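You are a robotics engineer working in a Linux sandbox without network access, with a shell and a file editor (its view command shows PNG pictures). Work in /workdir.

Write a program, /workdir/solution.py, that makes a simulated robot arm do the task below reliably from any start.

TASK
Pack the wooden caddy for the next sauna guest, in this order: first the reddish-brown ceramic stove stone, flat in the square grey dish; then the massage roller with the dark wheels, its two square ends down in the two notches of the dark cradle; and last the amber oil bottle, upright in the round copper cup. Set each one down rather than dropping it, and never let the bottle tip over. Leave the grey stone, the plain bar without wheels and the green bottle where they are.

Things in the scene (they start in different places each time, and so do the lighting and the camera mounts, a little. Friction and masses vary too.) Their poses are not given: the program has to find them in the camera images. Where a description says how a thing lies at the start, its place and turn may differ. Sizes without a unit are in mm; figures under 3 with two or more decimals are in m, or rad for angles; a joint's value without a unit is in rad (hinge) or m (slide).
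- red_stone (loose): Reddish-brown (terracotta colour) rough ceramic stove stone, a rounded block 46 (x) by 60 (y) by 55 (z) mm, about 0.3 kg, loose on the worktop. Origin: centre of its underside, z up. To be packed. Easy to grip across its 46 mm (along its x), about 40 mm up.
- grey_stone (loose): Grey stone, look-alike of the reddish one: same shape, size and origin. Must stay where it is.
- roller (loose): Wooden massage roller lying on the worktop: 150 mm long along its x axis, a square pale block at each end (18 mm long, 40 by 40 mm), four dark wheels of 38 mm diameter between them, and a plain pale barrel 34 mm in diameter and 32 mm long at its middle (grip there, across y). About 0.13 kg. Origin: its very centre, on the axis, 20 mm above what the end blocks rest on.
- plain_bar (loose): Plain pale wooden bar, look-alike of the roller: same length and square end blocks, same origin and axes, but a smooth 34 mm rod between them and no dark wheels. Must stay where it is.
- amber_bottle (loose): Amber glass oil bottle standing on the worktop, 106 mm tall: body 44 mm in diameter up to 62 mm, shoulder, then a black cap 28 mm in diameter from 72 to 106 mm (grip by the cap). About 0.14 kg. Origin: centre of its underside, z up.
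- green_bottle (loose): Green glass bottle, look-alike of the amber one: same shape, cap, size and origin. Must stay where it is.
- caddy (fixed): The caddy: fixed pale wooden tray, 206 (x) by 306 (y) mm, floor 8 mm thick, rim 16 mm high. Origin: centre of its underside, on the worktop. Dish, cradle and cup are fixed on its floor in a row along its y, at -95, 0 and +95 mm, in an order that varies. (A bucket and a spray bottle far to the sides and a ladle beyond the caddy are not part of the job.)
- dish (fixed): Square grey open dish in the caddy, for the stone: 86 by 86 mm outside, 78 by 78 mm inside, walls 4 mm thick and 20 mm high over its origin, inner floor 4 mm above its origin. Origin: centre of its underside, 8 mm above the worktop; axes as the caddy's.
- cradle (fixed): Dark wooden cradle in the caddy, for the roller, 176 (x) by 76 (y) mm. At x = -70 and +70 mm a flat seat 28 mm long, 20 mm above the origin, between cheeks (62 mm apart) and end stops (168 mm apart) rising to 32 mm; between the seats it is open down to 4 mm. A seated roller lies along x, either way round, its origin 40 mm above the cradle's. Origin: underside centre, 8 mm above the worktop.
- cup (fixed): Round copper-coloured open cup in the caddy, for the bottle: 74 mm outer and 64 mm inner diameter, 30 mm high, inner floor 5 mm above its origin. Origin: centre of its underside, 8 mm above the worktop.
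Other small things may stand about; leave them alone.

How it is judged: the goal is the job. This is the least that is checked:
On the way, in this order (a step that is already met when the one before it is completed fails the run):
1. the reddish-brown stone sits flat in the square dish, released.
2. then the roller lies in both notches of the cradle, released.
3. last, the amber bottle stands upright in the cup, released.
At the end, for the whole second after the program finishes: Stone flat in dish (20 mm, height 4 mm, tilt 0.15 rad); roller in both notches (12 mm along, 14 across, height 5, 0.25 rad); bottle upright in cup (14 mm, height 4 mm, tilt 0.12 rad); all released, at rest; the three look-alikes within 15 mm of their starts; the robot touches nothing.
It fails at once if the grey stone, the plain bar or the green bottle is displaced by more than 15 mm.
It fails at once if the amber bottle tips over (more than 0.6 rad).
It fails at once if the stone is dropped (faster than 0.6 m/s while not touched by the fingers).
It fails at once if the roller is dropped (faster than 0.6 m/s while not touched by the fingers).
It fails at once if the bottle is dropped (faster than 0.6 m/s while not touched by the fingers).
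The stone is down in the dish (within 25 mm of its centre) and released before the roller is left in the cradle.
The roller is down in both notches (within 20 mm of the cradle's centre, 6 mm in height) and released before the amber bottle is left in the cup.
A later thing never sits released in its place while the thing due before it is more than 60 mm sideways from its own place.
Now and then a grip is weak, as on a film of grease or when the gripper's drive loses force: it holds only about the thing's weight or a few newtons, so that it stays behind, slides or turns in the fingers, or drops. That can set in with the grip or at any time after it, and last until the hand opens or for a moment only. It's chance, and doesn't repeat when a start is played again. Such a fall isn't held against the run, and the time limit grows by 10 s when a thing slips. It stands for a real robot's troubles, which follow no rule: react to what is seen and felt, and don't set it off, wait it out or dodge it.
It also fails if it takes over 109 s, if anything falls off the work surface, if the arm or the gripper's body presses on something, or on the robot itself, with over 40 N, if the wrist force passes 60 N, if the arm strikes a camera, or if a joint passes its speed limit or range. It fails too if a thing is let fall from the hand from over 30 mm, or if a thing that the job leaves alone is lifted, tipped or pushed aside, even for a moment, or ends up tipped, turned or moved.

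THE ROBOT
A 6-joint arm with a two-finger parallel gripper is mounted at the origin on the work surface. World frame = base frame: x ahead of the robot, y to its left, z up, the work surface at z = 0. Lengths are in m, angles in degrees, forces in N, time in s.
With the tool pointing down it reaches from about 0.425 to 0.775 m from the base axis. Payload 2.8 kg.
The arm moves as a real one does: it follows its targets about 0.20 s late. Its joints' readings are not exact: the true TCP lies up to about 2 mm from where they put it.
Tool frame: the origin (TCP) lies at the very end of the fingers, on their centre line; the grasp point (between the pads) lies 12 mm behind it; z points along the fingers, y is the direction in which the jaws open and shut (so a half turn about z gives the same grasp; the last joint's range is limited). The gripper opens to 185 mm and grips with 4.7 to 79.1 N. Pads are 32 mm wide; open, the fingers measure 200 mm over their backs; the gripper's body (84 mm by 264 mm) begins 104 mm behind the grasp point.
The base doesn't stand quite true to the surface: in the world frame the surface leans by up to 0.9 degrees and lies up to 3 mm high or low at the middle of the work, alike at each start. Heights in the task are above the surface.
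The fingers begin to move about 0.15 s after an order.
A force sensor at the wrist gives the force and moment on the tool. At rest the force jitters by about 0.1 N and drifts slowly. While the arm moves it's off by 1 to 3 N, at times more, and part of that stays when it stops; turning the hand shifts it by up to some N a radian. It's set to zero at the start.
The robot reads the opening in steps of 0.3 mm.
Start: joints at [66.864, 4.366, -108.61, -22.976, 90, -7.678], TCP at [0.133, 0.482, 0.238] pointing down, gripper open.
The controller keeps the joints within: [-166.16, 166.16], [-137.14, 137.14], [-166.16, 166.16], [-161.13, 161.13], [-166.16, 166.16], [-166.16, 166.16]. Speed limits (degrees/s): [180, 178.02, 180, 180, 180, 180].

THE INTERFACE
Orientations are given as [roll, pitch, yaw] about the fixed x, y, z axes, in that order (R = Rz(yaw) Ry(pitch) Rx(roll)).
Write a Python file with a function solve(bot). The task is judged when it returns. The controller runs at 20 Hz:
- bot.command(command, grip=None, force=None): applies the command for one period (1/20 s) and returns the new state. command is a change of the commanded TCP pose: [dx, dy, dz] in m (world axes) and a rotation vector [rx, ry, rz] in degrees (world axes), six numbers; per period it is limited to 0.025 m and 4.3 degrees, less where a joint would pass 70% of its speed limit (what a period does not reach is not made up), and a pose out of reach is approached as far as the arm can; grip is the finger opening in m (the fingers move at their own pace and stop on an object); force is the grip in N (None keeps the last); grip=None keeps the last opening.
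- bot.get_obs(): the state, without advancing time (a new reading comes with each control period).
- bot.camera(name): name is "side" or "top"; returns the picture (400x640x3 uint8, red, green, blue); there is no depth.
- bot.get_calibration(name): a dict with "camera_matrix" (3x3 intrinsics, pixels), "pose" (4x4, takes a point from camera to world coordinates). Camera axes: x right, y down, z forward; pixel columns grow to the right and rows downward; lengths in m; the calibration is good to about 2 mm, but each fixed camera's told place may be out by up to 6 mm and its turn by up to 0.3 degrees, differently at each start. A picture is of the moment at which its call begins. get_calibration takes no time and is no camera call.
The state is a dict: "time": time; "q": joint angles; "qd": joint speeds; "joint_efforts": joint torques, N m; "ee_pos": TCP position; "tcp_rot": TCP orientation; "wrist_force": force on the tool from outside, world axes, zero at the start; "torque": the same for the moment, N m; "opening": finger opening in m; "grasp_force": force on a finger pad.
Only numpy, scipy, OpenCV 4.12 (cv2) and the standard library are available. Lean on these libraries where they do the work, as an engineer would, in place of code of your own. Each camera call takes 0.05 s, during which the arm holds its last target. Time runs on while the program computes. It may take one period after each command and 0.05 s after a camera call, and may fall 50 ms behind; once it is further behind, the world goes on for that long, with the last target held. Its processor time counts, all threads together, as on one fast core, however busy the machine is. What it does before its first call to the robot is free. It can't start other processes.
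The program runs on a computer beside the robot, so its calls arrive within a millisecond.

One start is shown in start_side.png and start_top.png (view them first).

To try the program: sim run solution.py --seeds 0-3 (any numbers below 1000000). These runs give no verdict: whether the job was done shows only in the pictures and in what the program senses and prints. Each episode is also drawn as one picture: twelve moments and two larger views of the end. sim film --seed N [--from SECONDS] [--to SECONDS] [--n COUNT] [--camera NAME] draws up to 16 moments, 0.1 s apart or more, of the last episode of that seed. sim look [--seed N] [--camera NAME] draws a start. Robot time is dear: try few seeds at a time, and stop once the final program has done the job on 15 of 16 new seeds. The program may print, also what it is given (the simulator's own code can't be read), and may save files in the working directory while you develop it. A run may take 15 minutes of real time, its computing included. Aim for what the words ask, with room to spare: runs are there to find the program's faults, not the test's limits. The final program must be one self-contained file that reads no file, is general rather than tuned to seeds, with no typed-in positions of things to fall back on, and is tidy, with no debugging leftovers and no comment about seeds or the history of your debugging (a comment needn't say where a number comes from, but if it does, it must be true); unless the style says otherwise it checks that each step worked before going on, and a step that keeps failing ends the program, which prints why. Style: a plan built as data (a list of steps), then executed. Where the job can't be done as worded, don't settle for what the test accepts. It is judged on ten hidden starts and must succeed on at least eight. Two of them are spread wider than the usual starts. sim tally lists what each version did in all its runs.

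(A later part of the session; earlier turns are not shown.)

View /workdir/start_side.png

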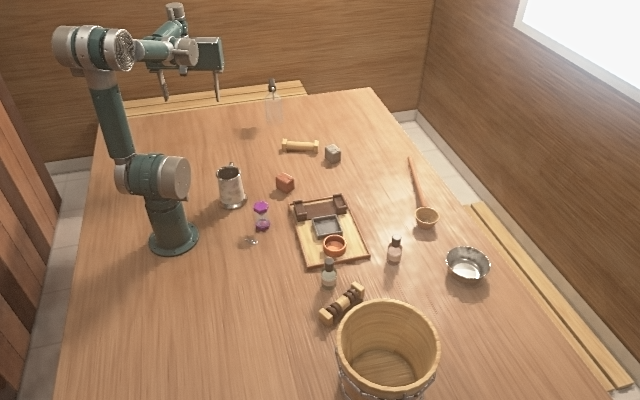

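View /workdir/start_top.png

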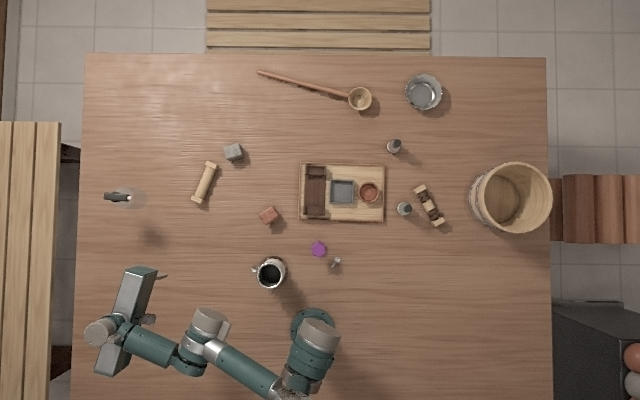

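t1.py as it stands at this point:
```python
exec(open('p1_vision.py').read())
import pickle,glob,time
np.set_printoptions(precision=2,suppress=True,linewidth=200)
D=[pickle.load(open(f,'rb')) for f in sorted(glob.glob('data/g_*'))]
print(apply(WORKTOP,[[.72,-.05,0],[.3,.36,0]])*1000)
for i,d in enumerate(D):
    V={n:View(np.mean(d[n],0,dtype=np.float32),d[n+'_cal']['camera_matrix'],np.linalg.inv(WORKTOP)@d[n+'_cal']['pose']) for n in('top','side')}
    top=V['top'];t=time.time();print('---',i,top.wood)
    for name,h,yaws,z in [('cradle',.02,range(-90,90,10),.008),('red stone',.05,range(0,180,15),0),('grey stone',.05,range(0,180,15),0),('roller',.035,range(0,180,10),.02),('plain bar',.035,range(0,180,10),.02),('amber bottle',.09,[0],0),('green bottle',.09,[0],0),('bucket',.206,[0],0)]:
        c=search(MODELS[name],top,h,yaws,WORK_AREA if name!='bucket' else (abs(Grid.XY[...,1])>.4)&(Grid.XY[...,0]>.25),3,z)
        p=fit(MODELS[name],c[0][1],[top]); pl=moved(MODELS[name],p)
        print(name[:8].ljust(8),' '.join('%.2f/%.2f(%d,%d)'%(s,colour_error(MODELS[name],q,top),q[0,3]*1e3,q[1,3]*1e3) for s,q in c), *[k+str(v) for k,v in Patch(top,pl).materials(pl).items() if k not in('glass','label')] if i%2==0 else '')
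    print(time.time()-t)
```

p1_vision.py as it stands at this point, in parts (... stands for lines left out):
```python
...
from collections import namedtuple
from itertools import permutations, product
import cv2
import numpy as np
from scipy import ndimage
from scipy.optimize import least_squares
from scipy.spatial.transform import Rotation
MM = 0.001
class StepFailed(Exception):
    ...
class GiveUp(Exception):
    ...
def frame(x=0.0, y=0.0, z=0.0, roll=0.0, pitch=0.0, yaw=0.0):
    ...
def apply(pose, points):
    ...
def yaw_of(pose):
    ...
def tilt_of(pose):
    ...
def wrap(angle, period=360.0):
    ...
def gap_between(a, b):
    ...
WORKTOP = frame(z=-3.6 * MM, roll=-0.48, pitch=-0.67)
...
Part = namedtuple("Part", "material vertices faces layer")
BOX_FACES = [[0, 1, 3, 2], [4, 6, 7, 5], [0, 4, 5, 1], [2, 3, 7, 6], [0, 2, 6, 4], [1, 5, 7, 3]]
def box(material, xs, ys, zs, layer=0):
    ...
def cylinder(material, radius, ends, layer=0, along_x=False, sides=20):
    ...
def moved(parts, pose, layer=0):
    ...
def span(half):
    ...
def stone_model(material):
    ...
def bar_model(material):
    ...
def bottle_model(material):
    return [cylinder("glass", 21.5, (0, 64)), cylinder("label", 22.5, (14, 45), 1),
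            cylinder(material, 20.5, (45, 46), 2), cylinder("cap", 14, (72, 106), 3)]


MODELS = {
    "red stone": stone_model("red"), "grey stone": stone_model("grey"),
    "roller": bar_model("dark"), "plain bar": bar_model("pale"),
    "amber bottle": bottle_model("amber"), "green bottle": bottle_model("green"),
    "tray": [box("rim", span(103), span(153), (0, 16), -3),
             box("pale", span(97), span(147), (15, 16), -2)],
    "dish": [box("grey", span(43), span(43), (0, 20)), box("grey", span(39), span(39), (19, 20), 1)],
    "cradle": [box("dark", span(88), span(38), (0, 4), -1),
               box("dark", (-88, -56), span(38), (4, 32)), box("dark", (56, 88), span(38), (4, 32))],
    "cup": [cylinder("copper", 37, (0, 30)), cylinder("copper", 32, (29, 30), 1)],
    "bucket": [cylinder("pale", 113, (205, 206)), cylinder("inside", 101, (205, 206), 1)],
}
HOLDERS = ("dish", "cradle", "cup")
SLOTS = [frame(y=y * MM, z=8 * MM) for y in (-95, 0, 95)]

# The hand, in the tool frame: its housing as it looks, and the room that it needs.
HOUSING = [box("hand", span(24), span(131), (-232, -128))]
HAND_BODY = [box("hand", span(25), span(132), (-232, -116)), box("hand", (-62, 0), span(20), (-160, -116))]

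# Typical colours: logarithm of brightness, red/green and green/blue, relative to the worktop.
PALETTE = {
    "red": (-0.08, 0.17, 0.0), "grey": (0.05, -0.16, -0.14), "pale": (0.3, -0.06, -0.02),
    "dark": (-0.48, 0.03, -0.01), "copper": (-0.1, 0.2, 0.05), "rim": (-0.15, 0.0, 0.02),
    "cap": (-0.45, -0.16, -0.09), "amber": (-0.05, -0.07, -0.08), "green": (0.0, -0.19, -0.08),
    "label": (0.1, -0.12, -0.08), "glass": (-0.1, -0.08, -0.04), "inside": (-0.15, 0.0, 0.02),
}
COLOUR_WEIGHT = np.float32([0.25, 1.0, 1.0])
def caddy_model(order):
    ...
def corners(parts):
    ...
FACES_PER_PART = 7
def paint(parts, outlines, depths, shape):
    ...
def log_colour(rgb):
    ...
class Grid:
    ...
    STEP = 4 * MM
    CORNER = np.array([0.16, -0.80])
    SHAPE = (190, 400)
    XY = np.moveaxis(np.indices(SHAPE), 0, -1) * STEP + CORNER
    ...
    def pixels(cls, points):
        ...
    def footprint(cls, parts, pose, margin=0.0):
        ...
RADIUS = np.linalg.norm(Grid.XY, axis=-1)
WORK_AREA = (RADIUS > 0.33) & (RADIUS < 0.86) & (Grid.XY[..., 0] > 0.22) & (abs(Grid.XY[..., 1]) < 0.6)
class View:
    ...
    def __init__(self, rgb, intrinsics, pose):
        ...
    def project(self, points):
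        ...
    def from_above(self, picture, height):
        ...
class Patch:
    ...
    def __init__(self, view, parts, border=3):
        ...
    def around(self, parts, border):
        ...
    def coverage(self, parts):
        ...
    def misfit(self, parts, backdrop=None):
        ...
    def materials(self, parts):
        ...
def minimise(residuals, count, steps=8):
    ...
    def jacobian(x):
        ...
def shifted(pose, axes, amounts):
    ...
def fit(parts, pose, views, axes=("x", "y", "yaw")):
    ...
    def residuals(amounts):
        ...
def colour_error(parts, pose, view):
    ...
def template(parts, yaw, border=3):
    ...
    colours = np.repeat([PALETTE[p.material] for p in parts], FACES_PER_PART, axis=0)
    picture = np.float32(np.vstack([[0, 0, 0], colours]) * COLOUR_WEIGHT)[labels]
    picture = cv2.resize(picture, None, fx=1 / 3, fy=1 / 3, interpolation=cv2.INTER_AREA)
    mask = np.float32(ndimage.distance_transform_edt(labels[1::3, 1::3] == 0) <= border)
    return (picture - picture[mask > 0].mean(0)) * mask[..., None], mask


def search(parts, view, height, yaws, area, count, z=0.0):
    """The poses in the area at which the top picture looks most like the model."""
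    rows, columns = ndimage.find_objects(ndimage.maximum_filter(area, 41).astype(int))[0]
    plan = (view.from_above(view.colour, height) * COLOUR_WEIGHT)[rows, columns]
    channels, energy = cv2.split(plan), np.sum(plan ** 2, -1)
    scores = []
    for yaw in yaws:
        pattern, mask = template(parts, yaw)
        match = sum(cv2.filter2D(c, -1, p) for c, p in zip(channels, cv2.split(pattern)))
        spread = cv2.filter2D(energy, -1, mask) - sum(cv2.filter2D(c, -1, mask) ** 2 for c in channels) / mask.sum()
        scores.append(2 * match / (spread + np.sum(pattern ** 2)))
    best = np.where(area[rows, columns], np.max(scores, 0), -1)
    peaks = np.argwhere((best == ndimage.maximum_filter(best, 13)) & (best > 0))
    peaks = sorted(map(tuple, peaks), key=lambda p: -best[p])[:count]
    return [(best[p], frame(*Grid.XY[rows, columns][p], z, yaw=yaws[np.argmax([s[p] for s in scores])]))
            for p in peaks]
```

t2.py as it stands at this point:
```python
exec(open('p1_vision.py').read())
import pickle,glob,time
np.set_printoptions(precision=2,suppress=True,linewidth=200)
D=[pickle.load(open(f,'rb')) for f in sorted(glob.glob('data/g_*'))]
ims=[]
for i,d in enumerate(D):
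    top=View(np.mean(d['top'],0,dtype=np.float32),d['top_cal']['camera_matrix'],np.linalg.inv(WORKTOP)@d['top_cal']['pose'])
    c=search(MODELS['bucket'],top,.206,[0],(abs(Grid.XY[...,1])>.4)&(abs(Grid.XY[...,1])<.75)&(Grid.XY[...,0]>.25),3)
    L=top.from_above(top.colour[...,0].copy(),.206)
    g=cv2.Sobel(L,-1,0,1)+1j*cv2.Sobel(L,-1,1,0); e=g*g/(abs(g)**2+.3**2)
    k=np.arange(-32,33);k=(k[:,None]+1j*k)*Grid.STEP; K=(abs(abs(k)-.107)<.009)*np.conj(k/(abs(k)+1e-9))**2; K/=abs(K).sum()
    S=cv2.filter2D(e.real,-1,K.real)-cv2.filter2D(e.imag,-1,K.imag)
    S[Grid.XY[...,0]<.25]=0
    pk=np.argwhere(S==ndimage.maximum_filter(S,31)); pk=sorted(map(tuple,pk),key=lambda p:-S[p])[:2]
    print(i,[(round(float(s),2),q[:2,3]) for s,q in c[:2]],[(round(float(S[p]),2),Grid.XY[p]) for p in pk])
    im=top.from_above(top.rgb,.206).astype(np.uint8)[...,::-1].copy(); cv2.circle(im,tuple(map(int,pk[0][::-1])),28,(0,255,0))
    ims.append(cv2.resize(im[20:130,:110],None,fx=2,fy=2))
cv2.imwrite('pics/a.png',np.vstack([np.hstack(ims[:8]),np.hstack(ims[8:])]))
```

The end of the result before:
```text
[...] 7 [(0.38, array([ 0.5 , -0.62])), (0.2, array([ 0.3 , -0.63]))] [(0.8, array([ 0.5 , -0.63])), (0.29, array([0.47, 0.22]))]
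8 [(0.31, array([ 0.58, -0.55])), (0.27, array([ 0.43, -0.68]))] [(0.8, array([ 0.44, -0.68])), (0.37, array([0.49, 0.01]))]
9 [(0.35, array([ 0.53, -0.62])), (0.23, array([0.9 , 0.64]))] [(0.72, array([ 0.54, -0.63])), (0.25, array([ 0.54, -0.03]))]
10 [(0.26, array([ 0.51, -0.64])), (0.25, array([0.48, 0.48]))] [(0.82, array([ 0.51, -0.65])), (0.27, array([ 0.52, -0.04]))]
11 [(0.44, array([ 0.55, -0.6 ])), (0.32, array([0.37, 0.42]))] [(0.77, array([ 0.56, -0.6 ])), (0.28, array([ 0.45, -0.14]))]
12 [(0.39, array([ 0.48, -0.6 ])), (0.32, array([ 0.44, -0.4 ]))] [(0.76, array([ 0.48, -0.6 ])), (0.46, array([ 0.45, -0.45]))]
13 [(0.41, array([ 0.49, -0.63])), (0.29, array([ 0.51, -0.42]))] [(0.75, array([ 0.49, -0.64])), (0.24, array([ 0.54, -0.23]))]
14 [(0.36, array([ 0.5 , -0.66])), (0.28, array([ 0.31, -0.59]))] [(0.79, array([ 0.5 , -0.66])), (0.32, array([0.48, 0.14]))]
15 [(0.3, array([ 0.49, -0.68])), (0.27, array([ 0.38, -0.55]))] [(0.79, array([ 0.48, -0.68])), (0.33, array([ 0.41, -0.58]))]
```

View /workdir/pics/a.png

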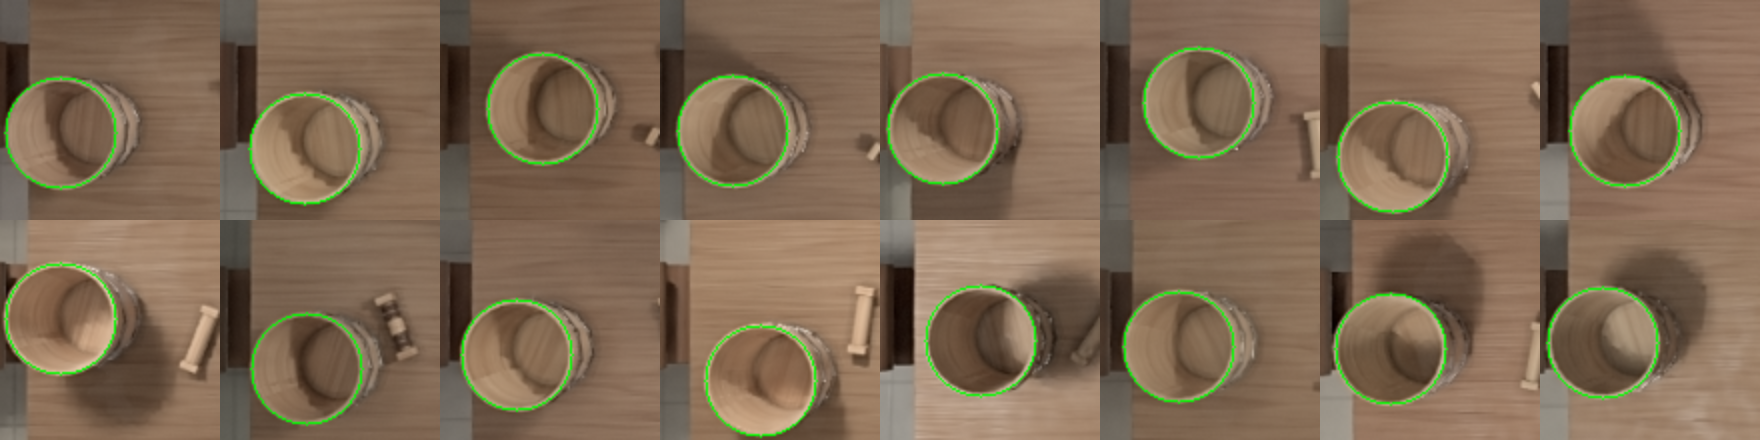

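```bash
cd /workdir; python3 - <<'E'
s=open('p1_vision.py').read()
s=s.replace('''    "bucket": [cylinder("pale", 113, (205, 206)), cylinder("inside", 101, (205, 206), 1)],\n''','''    "bucket": [cylinder("pale", 115, (0, 210))],\n''').replace(' "inside": (-0.15, 0.0, 0.02),','')
s=s.replace('''    return [(best[p], frame(*Grid.XY[rows, columns][p], z, yaw=yaws[np.argmax([s[p] for s in scores])]))
            for p in peaks]
''','''    return [Match(best[p], frame(*Grid.XY[rows, columns][p], z, yaw=yaws[np.argmax([s[p] for s in scores])]))
            for p in peaks]
''').replace('def search(','Match = namedtuple("Match", "score pose")\n\n\ndef search(')
open('p1_vision.py','w').write(s)
E
cat > p2_scene.py <<'E'


# ---------------------------------------------------------------- the scene

# Per loose thing: height at which it shows best from above, and the turns worth trying.
LOOKS = {
    "red stone": (0.05, range(0, 180, 15)), "roller": (0.035, range(0, 180, 10)),
    "grey stone": (0.05, range(0, 180, 15)), "plain bar": (0.035, range(0, 180, 10)),
    "amber bottle": (0.09, [0]),
}


def resting_height(name):
    """Height of a thing's origin over what it rests on."""
    return -corners(MODELS[name])[:, 2].min()


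def free_axes(name):
    return ("x", "y") if "bottle" in name else ("x", "y", "yaw")


def candidates(name, top, area, count):
    height, yaws = LOOKS[name]
    return search(MODELS[name], top, height, yaws, area, count, resting_height(name))


def find_caddy(top):
    """The caddy's pose and the order of its holders; the dark cradle gives the first clue."""
    found = []
    for cradle in search(MODELS["cradle"], top, 0.02, range(-90, 90, 10), WORK_AREA, 1):
        near = np.linalg.norm(Grid.XY - cradle.pose[:2, 3], axis=-1) < 0.15
        yaws = yaw_of(cradle.pose) + np.array([-6, 0, 6])
        found += [(match, order) for order in permutations(HOLDERS)
                  for match in search(caddy_model(order), top, 0.02, yaws, near, 1)]
    match, order = max(found, key=lambda f: f[0].score, default=(Match(0, None), None))
    if match.score < 0.4:
        raise GiveUp("the caddy is not to be seen")
    pose = fit(caddy_model(order), match.pose, [top])
    return fit(caddy_model(order), pose, [top]), order


def find_bucket(top):
    """The bucket's pose, from the circle of edges that its rim makes; None if there is none."""
    rim_height, rim_radius = 0.206, 0.107
    brightness = top.from_above(top.colour[..., 0].copy(), rim_height)
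    slope = cv2.Sobel(brightness, -1, 0, 1) + 1j * cv2.Sobel(brightness, -1, 1, 0)
    edges = slope ** 2 / (abs(slope) ** 2 + 0.1)
    offsets = np.arange(-32, 33) * Grid.STEP
    offsets = offsets[:, None] + 1j * offsets
    ring = (abs(abs(offsets) - rim_radius) < 9 * MM) * np.exp(2j * np.angle(offsets))
    score = (cv2.filter2D(edges.real, -1, ring.real) + cv2.filter2D(edges.imag, -1, ring.imag)) / abs(ring).sum()
    peak = np.unravel_index(np.argmax(score * (RADIUS > 0.4)), Grid.SHAPE)
    return frame(*Grid.XY[peak]) if score[peak] > 0.55 else None


def greenness(pose, views):
    """How much greener than red a bottle's glass looks, in the view where it is greenest."""
    parts = moved(MODELS["green bottle"], pose)
    seen = [Patch(view, parts).materials(parts) for view in views]
    return np.mean([-colours["green"][1] for colours in seen if "green" in colours])


class Scene:
    """Where everything is, as last seen."""

    def __init__(self, top, side):
        """Survey the worktop. The side view's pose is corrected on the way, against the caddy."""
        self.caddy, order = find_caddy(top)
        self.poses = {name: self.caddy @ slot for name, slot in zip(order, SLOTS)}
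        self.poses["tray"] = self.caddy
        for _ in range(2):
            seen_at = fit(caddy_model(order), self.caddy, [side])
            side.pose = self.caddy @ np.linalg.inv(seen_at) @ side.pose
        bucket = find_bucket(top)
        if bucket is not None:
            self.poses["bucket"] = bucket
        self.find("red stone", top)
        self.find("roller", top)
        self.find("grey stone", top)
        self.find_bottles(top, side)
        self.find("plain bar", top)
        self.clutter = self.find_clutter(top, side)

    def unexplained(self, margin):
        taken = [Grid.footprint(MODELS[name], pose, margin) for name, pose in self.poses.items()]
        return ~np.any(taken, axis=0)

    def find(self, name, top):
        parts = MODELS[name]
        found = candidates(name, top, WORK_AREA & self.unexplained(15 * MM), 3)
        if not found:
            raise GiveUp(f"the {name} is not to be seen")
        best = max(found, key=lambda m: m.score - 2 * colour_error(parts, m.pose, top))
        self.poses[name] = fit(parts, best.pose, [top])

    def find_bottles(self, top, side):
        parts = MODELS["amber bottle"]
        found = candidates("amber bottle", top, WORK_AREA & self.unexplained(15 * MM), 5)
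        found.sort(key=lambda m: colour_error(parts, m.pose, top) + colour_error(parts, m.pose, side) - m.score)
        if len(found) < 2:
            raise GiveUp("the two bottles are not to be seen")
        poses = [fit(parts, m.pose, [top, side], ("x", "y")) for m in found[:2]]
        poses.sort(key=lambda pose: greenness(pose, [top, side]))
        self.poses["amber bottle"], self.poses["green bottle"] = poses

    def find_clutter(self, top, side):
        """Heights of other things: the space that both cameras see as something other than wood."""
        odd_top, odd_side = [np.linalg.norm(v.colour[..., 1:], axis=-1) > 0.13 for v in (top, side)]
        odd_top &= top.colour[..., 0] < 0.1
        for name, pose in self.poses.items():
            outline = cv2.convexHull(np.int32(top.project(apply(pose, corners(MODELS[name])))))
            known = cv2.fillConvexPoly(np.zeros(odd_top.shape, np.uint8), outline, 1)
            odd_top &= ~ndimage.maximum_filter(known > 0, 9)
        odd_top = ndimage.binary_opening(odd_top, np.ones((2, 2)))
        heights = np.zeros(Grid.SHAPE)
        for z in np.arange(0.01, 0.23, 0.01):
            solid = top.from_above(np.float32(odd_top), z) * side.from_above(np.float32(odd_side), z) > 0.5
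            heights[solid & (Grid.XY[..., 0] < 0.9)] = z + 0.01
        return ndimage.maximum_filter(heights, 5)

    def height_map(self, without):
        heights = self.clutter.copy()
        for name, pose in self.poses.items():
            for part in MODELS[name] if name != without else []:
                where = Grid.footprint([part], pose)
                heights[where] = np.maximum(heights[where], apply(pose, part.vertices)[:, 2].max())
        return heights
E
cat > t3.py <<'E'
exec(open('p1_vision.py').read()+open('p2_scene.py').read())
import pickle,glob,time,sys
np.set_printoptions(precision=2,suppress=True,linewidth=200)
D=[pickle.load(open(f,'rb')) for f in sorted(glob.glob('data/g_*'))]
ims=[];cr=[]
def overlay(v,parts,r=24,k=5):
    c=v.project(corners(parts)).mean(0).astype(int)-r
    im=cv2.resize(v.rgb[c[1]:c[1]+2*r,c[0]:c[0]+2*r,::-1],None,fx=k,fy=k,interpolation=cv2.INTER_CUBIC).clip(0,255).astype(np.uint8)
    for p in parts: cv2.polylines(im,[cv2.convexHull(np.int32(((v.project(p.vertices)-c+.5)*k-.5)*16))],True,(0,255,0),1,cv2.LINE_AA,4)
    return im
for i,d in enumerate(D):
    t=time.time()
    top,side=[View(np.mean(d[n],0,dtype=np.float32),d[n+'_cal']['camera_matrix'],np.linalg.inv(WORKTOP)@d[n+'_cal']['pose']) for n in('top','side')]
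    p0=side.pose.copy()
    S=Scene(top,side);t=time.time()-t
    out=[]
    for n in('red stone','roller','amber bottle'):
        a=fit(MODELS[n],S.poses[n],[top],free_axes(n));b=fit(MODELS[n],S.poses[n],[side],free_axes(n))
        out.append('%s %.1f ce %.2f %.2f r%.2f'%((b-a)[:2,3]*1e3,wrap(yaw_of(a)-yaw_of(b)),colour_error(MODELS[n],a,top),colour_error(MODELS[n],a,side),np.linalg.norm(a[:2,3])))
    print(i,'%.1fs'%t,'|'.join(out),np.array([greenness(S.poses[n],[v]) for v in(top,side) for n in('amber bottle','green bottle')]))
    H=S.height_map(None);im=top.from_above(top.rgb,.04).astype(np.uint8)[...,::-1].copy()
    im[H>0]=im[H>0]//2+cv2.applyColorMap(np.uint8(H/.24*255),cv2.COLORMAP_JET)[H>0]//2
    ims.append(cv2.resize(im[::-1,::-1],None,fx=1.2,fy=1.2))
    cr.append(np.hstack([overlay(v,moved(MODELS[n],S.poses[n]),r,k) for n,r,k in(('red stone',15,8),('roller',30,4),('amber bottle',15,8),('cup',20,6)) for v in(top,side)]))
cv2.imwrite('pics/a.png',np.vstack([np.hstack(ims[i:i+4]) for i in range(0,16,4)]))
cv2.imwrite('pics/b.png',np.vstack(cr[::2]))
E
OPENBLAS_NUM_THREADS=1 python3 t3.py
```

View /workdir/pics/a.png

View /workdir/pics/b.png

```text
0 3.7s [ 1.76 -6.24] 9.0 ce 0.07 0.13 r0.47|[-3.96 -7.65] -1.1 ce 0.09 0.11 r0.56|[2.84 0.3 ] 0.0 ce 0.07 0.18 r0.66 [0.11 0.2  0.13 0.27]
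1 3.6s [6.56 2.6 ] -7.6 ce 0.03 0.07 r0.54|[ 3.28 -1.88] -1.2 ce 0.02 0.13 r0.69|[2.07 0.  ] 0.0 ce 0.07 0.15 r0.45 [0.04 0.21 0.07 0.28]
2 3.5s [ 0.5  -2.94] 4.9 ce 0.05 0.08 r0.48|[0.76 3.94] -0.1 ce 0.06 0.23 r0.66|[1.86 4.75] 0.0 ce 0.05 0.24 r0.51 [0.05 0.18 0.07 0.2 ]
3 3.4s [-1.79 -1.57] 3.9 ce 0.05 0.11 r0.53|[4.68 3.29] 0.5 ce 0.06 0.06 r0.69|[ 2.59 -0.77] 0.0 ce 0.06 0.21 r0.65 [0.08 0.17 0.11 0.22]
4 3.4s [ 2.82 -0.2 ] -8.1 ce 0.05 0.04 r0.53|[ 4.66 -3.13] 0.2 ce 0.02 0.04 r0.53|[-0.57 -0.78] 0.0 ce 0.11 0.21 r0.62 [0.04 0.21 0.06 0.31]
5 3.7s [-7.61  1.23] -22.5 ce 0.06 0.18 r0.61|[-2.07  0.  ] -1.8 ce 0.04 0.17 r0.64|[1.3  3.82] 0.0 ce 0.04 0.27 r0.51 [0.09 0.18 0.11 0.23]
6 4.2s [1.58 0.63] -3.7 ce 0.03 0.07 r0.63|[ 7.22 -2.47] -0.6 ce 0.05 0.06 r0.52|[-3.74  2.77] 0.0 ce 0.09 0.21 r0.54 [0.06 0.18 0.09 0.29]
7 4.0s [ 3.64 -2.1 ] -11.0 ce 0.07 0.06 r0.67|[ 2.76 -1.53] -0.4 ce 0.06 0.07 r0.51|[-1.76 -0.23] 0.0 ce 0.07 0.24 r0.50 [0.1  0.21 0.13 0.26]
8 3.4s [-1.45  3.47] -2.9 ce 0.07 0.04 r0.70|[ 4.31 -0.77] 1.0 ce 0.03 0.04 r0.56|[-3.25 -0.39] 0.0 ce 0.06 0.12 r0.47 [0.08 0.19 0.1  0.26]
9 3.4s [ 0.76 -6.78] 3.1 ce 0.03 0.04 r0.51|[ 5.37 -5.7 ] 2.4 ce 0.06 0.12 r0.68|[1.64 0.26] 0.0 ce 0.07 0.17 r0.66 [0.06 0.17 0.08 0.21]
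10 4.2s [-0.57  1.64] 1.9 ce 0.04 0.08 r0.49|[ 4.83 -3.31] 0.0 ce 0.03 0.08 r0.60|[0.33 1.69] 0.0 ce 0.07 0.18 r0.57 [0.05 0.18 0.05 0.17]
11 4.3s [3.55 1.92] 6.4 ce 0.06 0.03 r0.44|[6.69 6.41] -0.2 ce 0.03 0.06 r0.63|[-3.03 -0.63] 0.0 ce 0.04 0.11 r0.45 [0.08 0.21 0.08 0.26]
12 4.6s [6.64 4.76] 6.9 ce 0.07 0.01 r0.60|[1.17 2.79] 0.7 ce 0.06 0.08 r0.60|[2.22 4.74] 0.0 ce 0.10 0.21 r0.45 [0.05 0.14 0.07 0.33]
13 4.5s [ 7.9  28.09] -1.1 ce 0.13 0.14 r0.62|[-3.07 -3.03] -0.5 ce 0.04 0.06 r0.56|[-0.5   0.73] 0.0 ce 0.08 0.26 r0.56 [0.05 0.16 0.08 0.23]
14 4.1s [18.45 -7.91] 23.6 ce 0.16 0.12 r0.63|[-1.64 -0.77] 1.5 ce 0.06 0.12 r0.65|[-0.43  8.22] 0.0 ce 0.07 0.19 r0.61 [0.11 0.18 0.14 0.3 ]
15 4.1s [-8.33 -0.64] -4.5 ce 0.04 0.03 r0.58|[-2.26  3.35] 0.4 ce 0.03 0.05 r0.53|[0.04 0.02] 0.0 ce 0.07 0.16 r0.49 [0.04 0.13 0.14 0.29]
```

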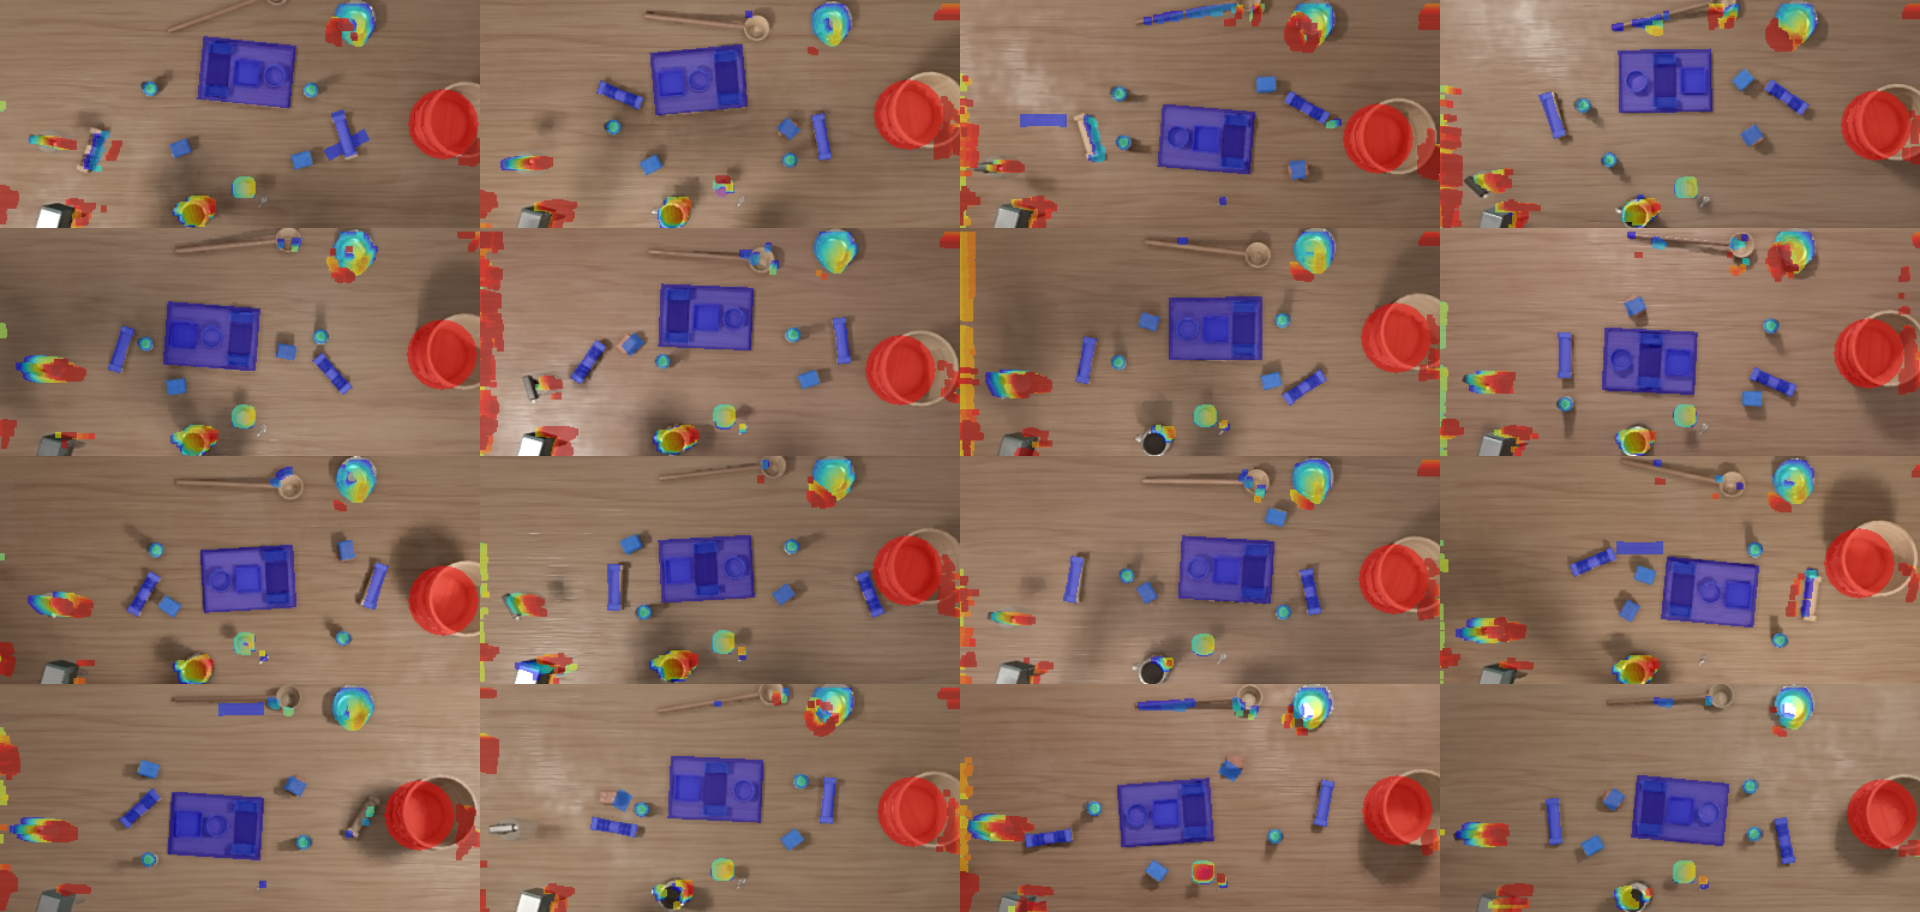

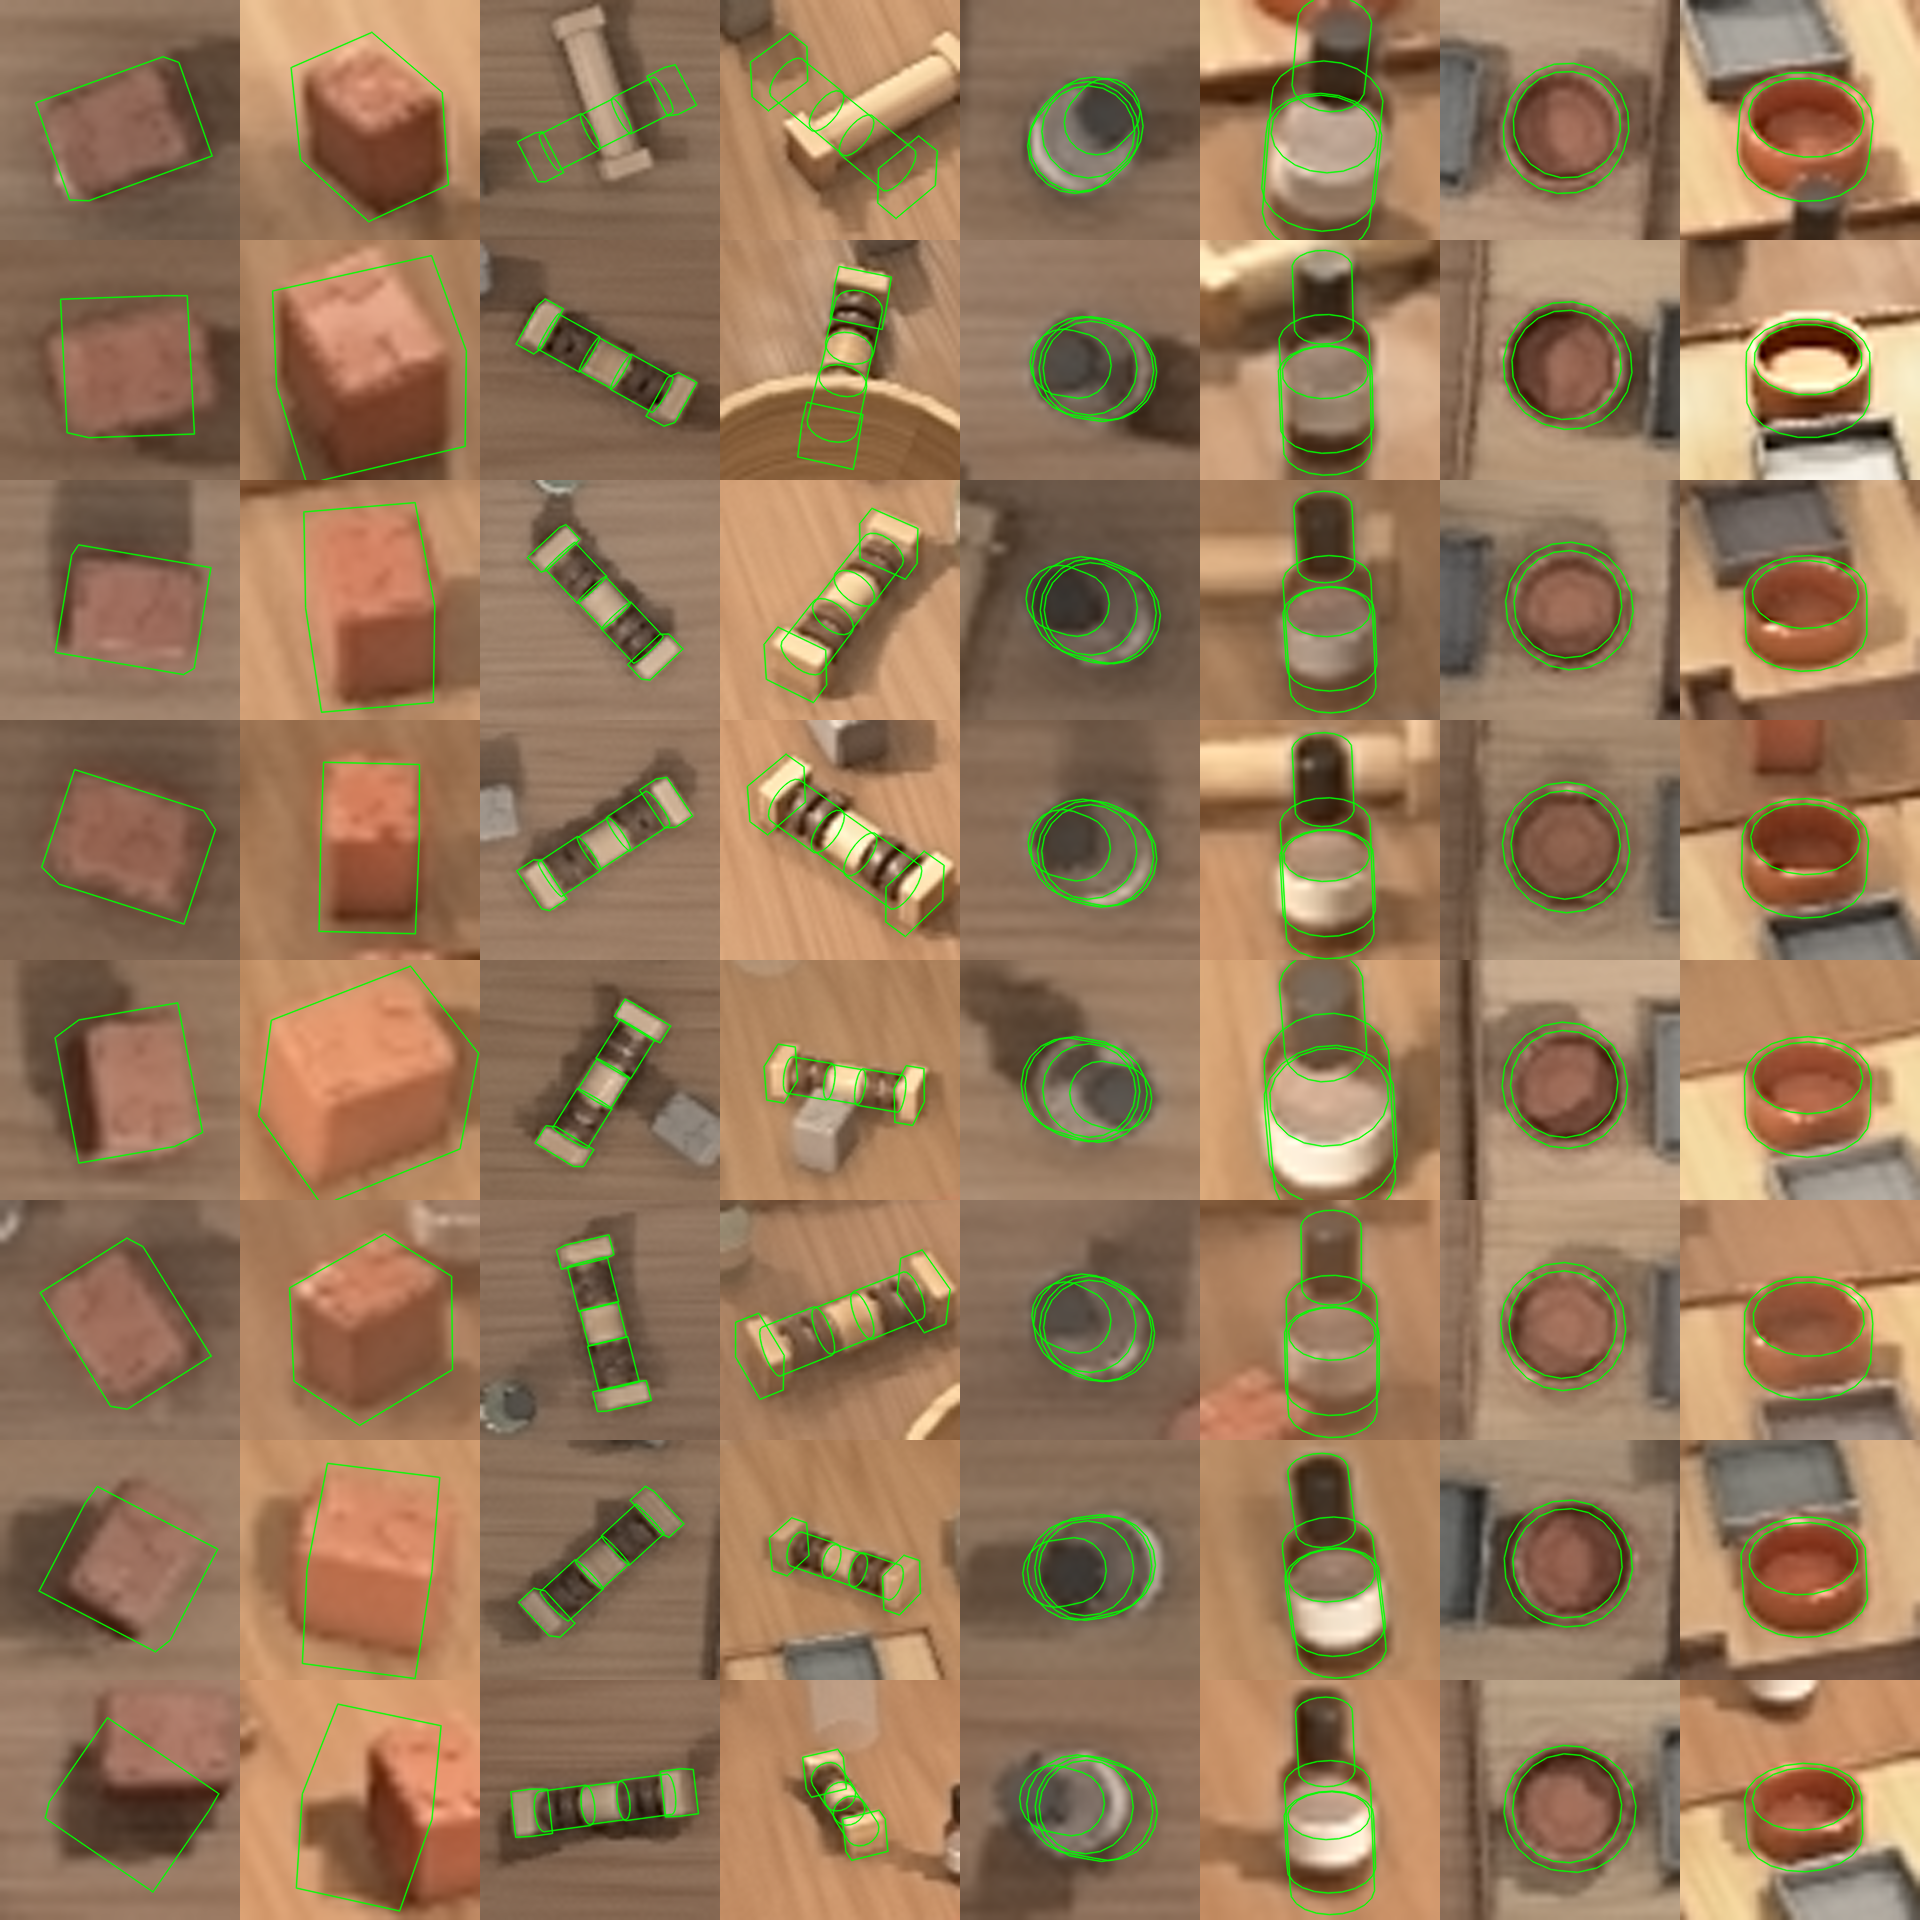

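```bash
cd /workdir; cat > t4.py <<'E'
exec(open('p1_vision.py').read())
import pickle,glob
D=[pickle.load(open(f,'rb')) for f in sorted(glob.glob('data/g_*'))]
rows=[]
for i in (0,2,12,13,14):
    d=D[i];top=View(np.mean(d['top'],0,dtype=np.float32),d['top_cal']['camera_matrix'],np.linalg.inv(WORKTOP)@d['top_cal']['pose'])
    c=top.colour[110:280,150:480]
    rows.append(cv2.resize(np.hstack([np.clip(128+k*g,0,255) for k,g in((c[...,0],150),(c[...,1],600),(c[...,1]-c[...,2],900))]).astype(np.uint8),None,fx=2,fy=2,interpolation=cv2.INTER_NEAREST))
cv2.imwrite('pics/a.png',np.vstack(rows))
E
python3 t4.py
```

View /workdir/pics/a.png

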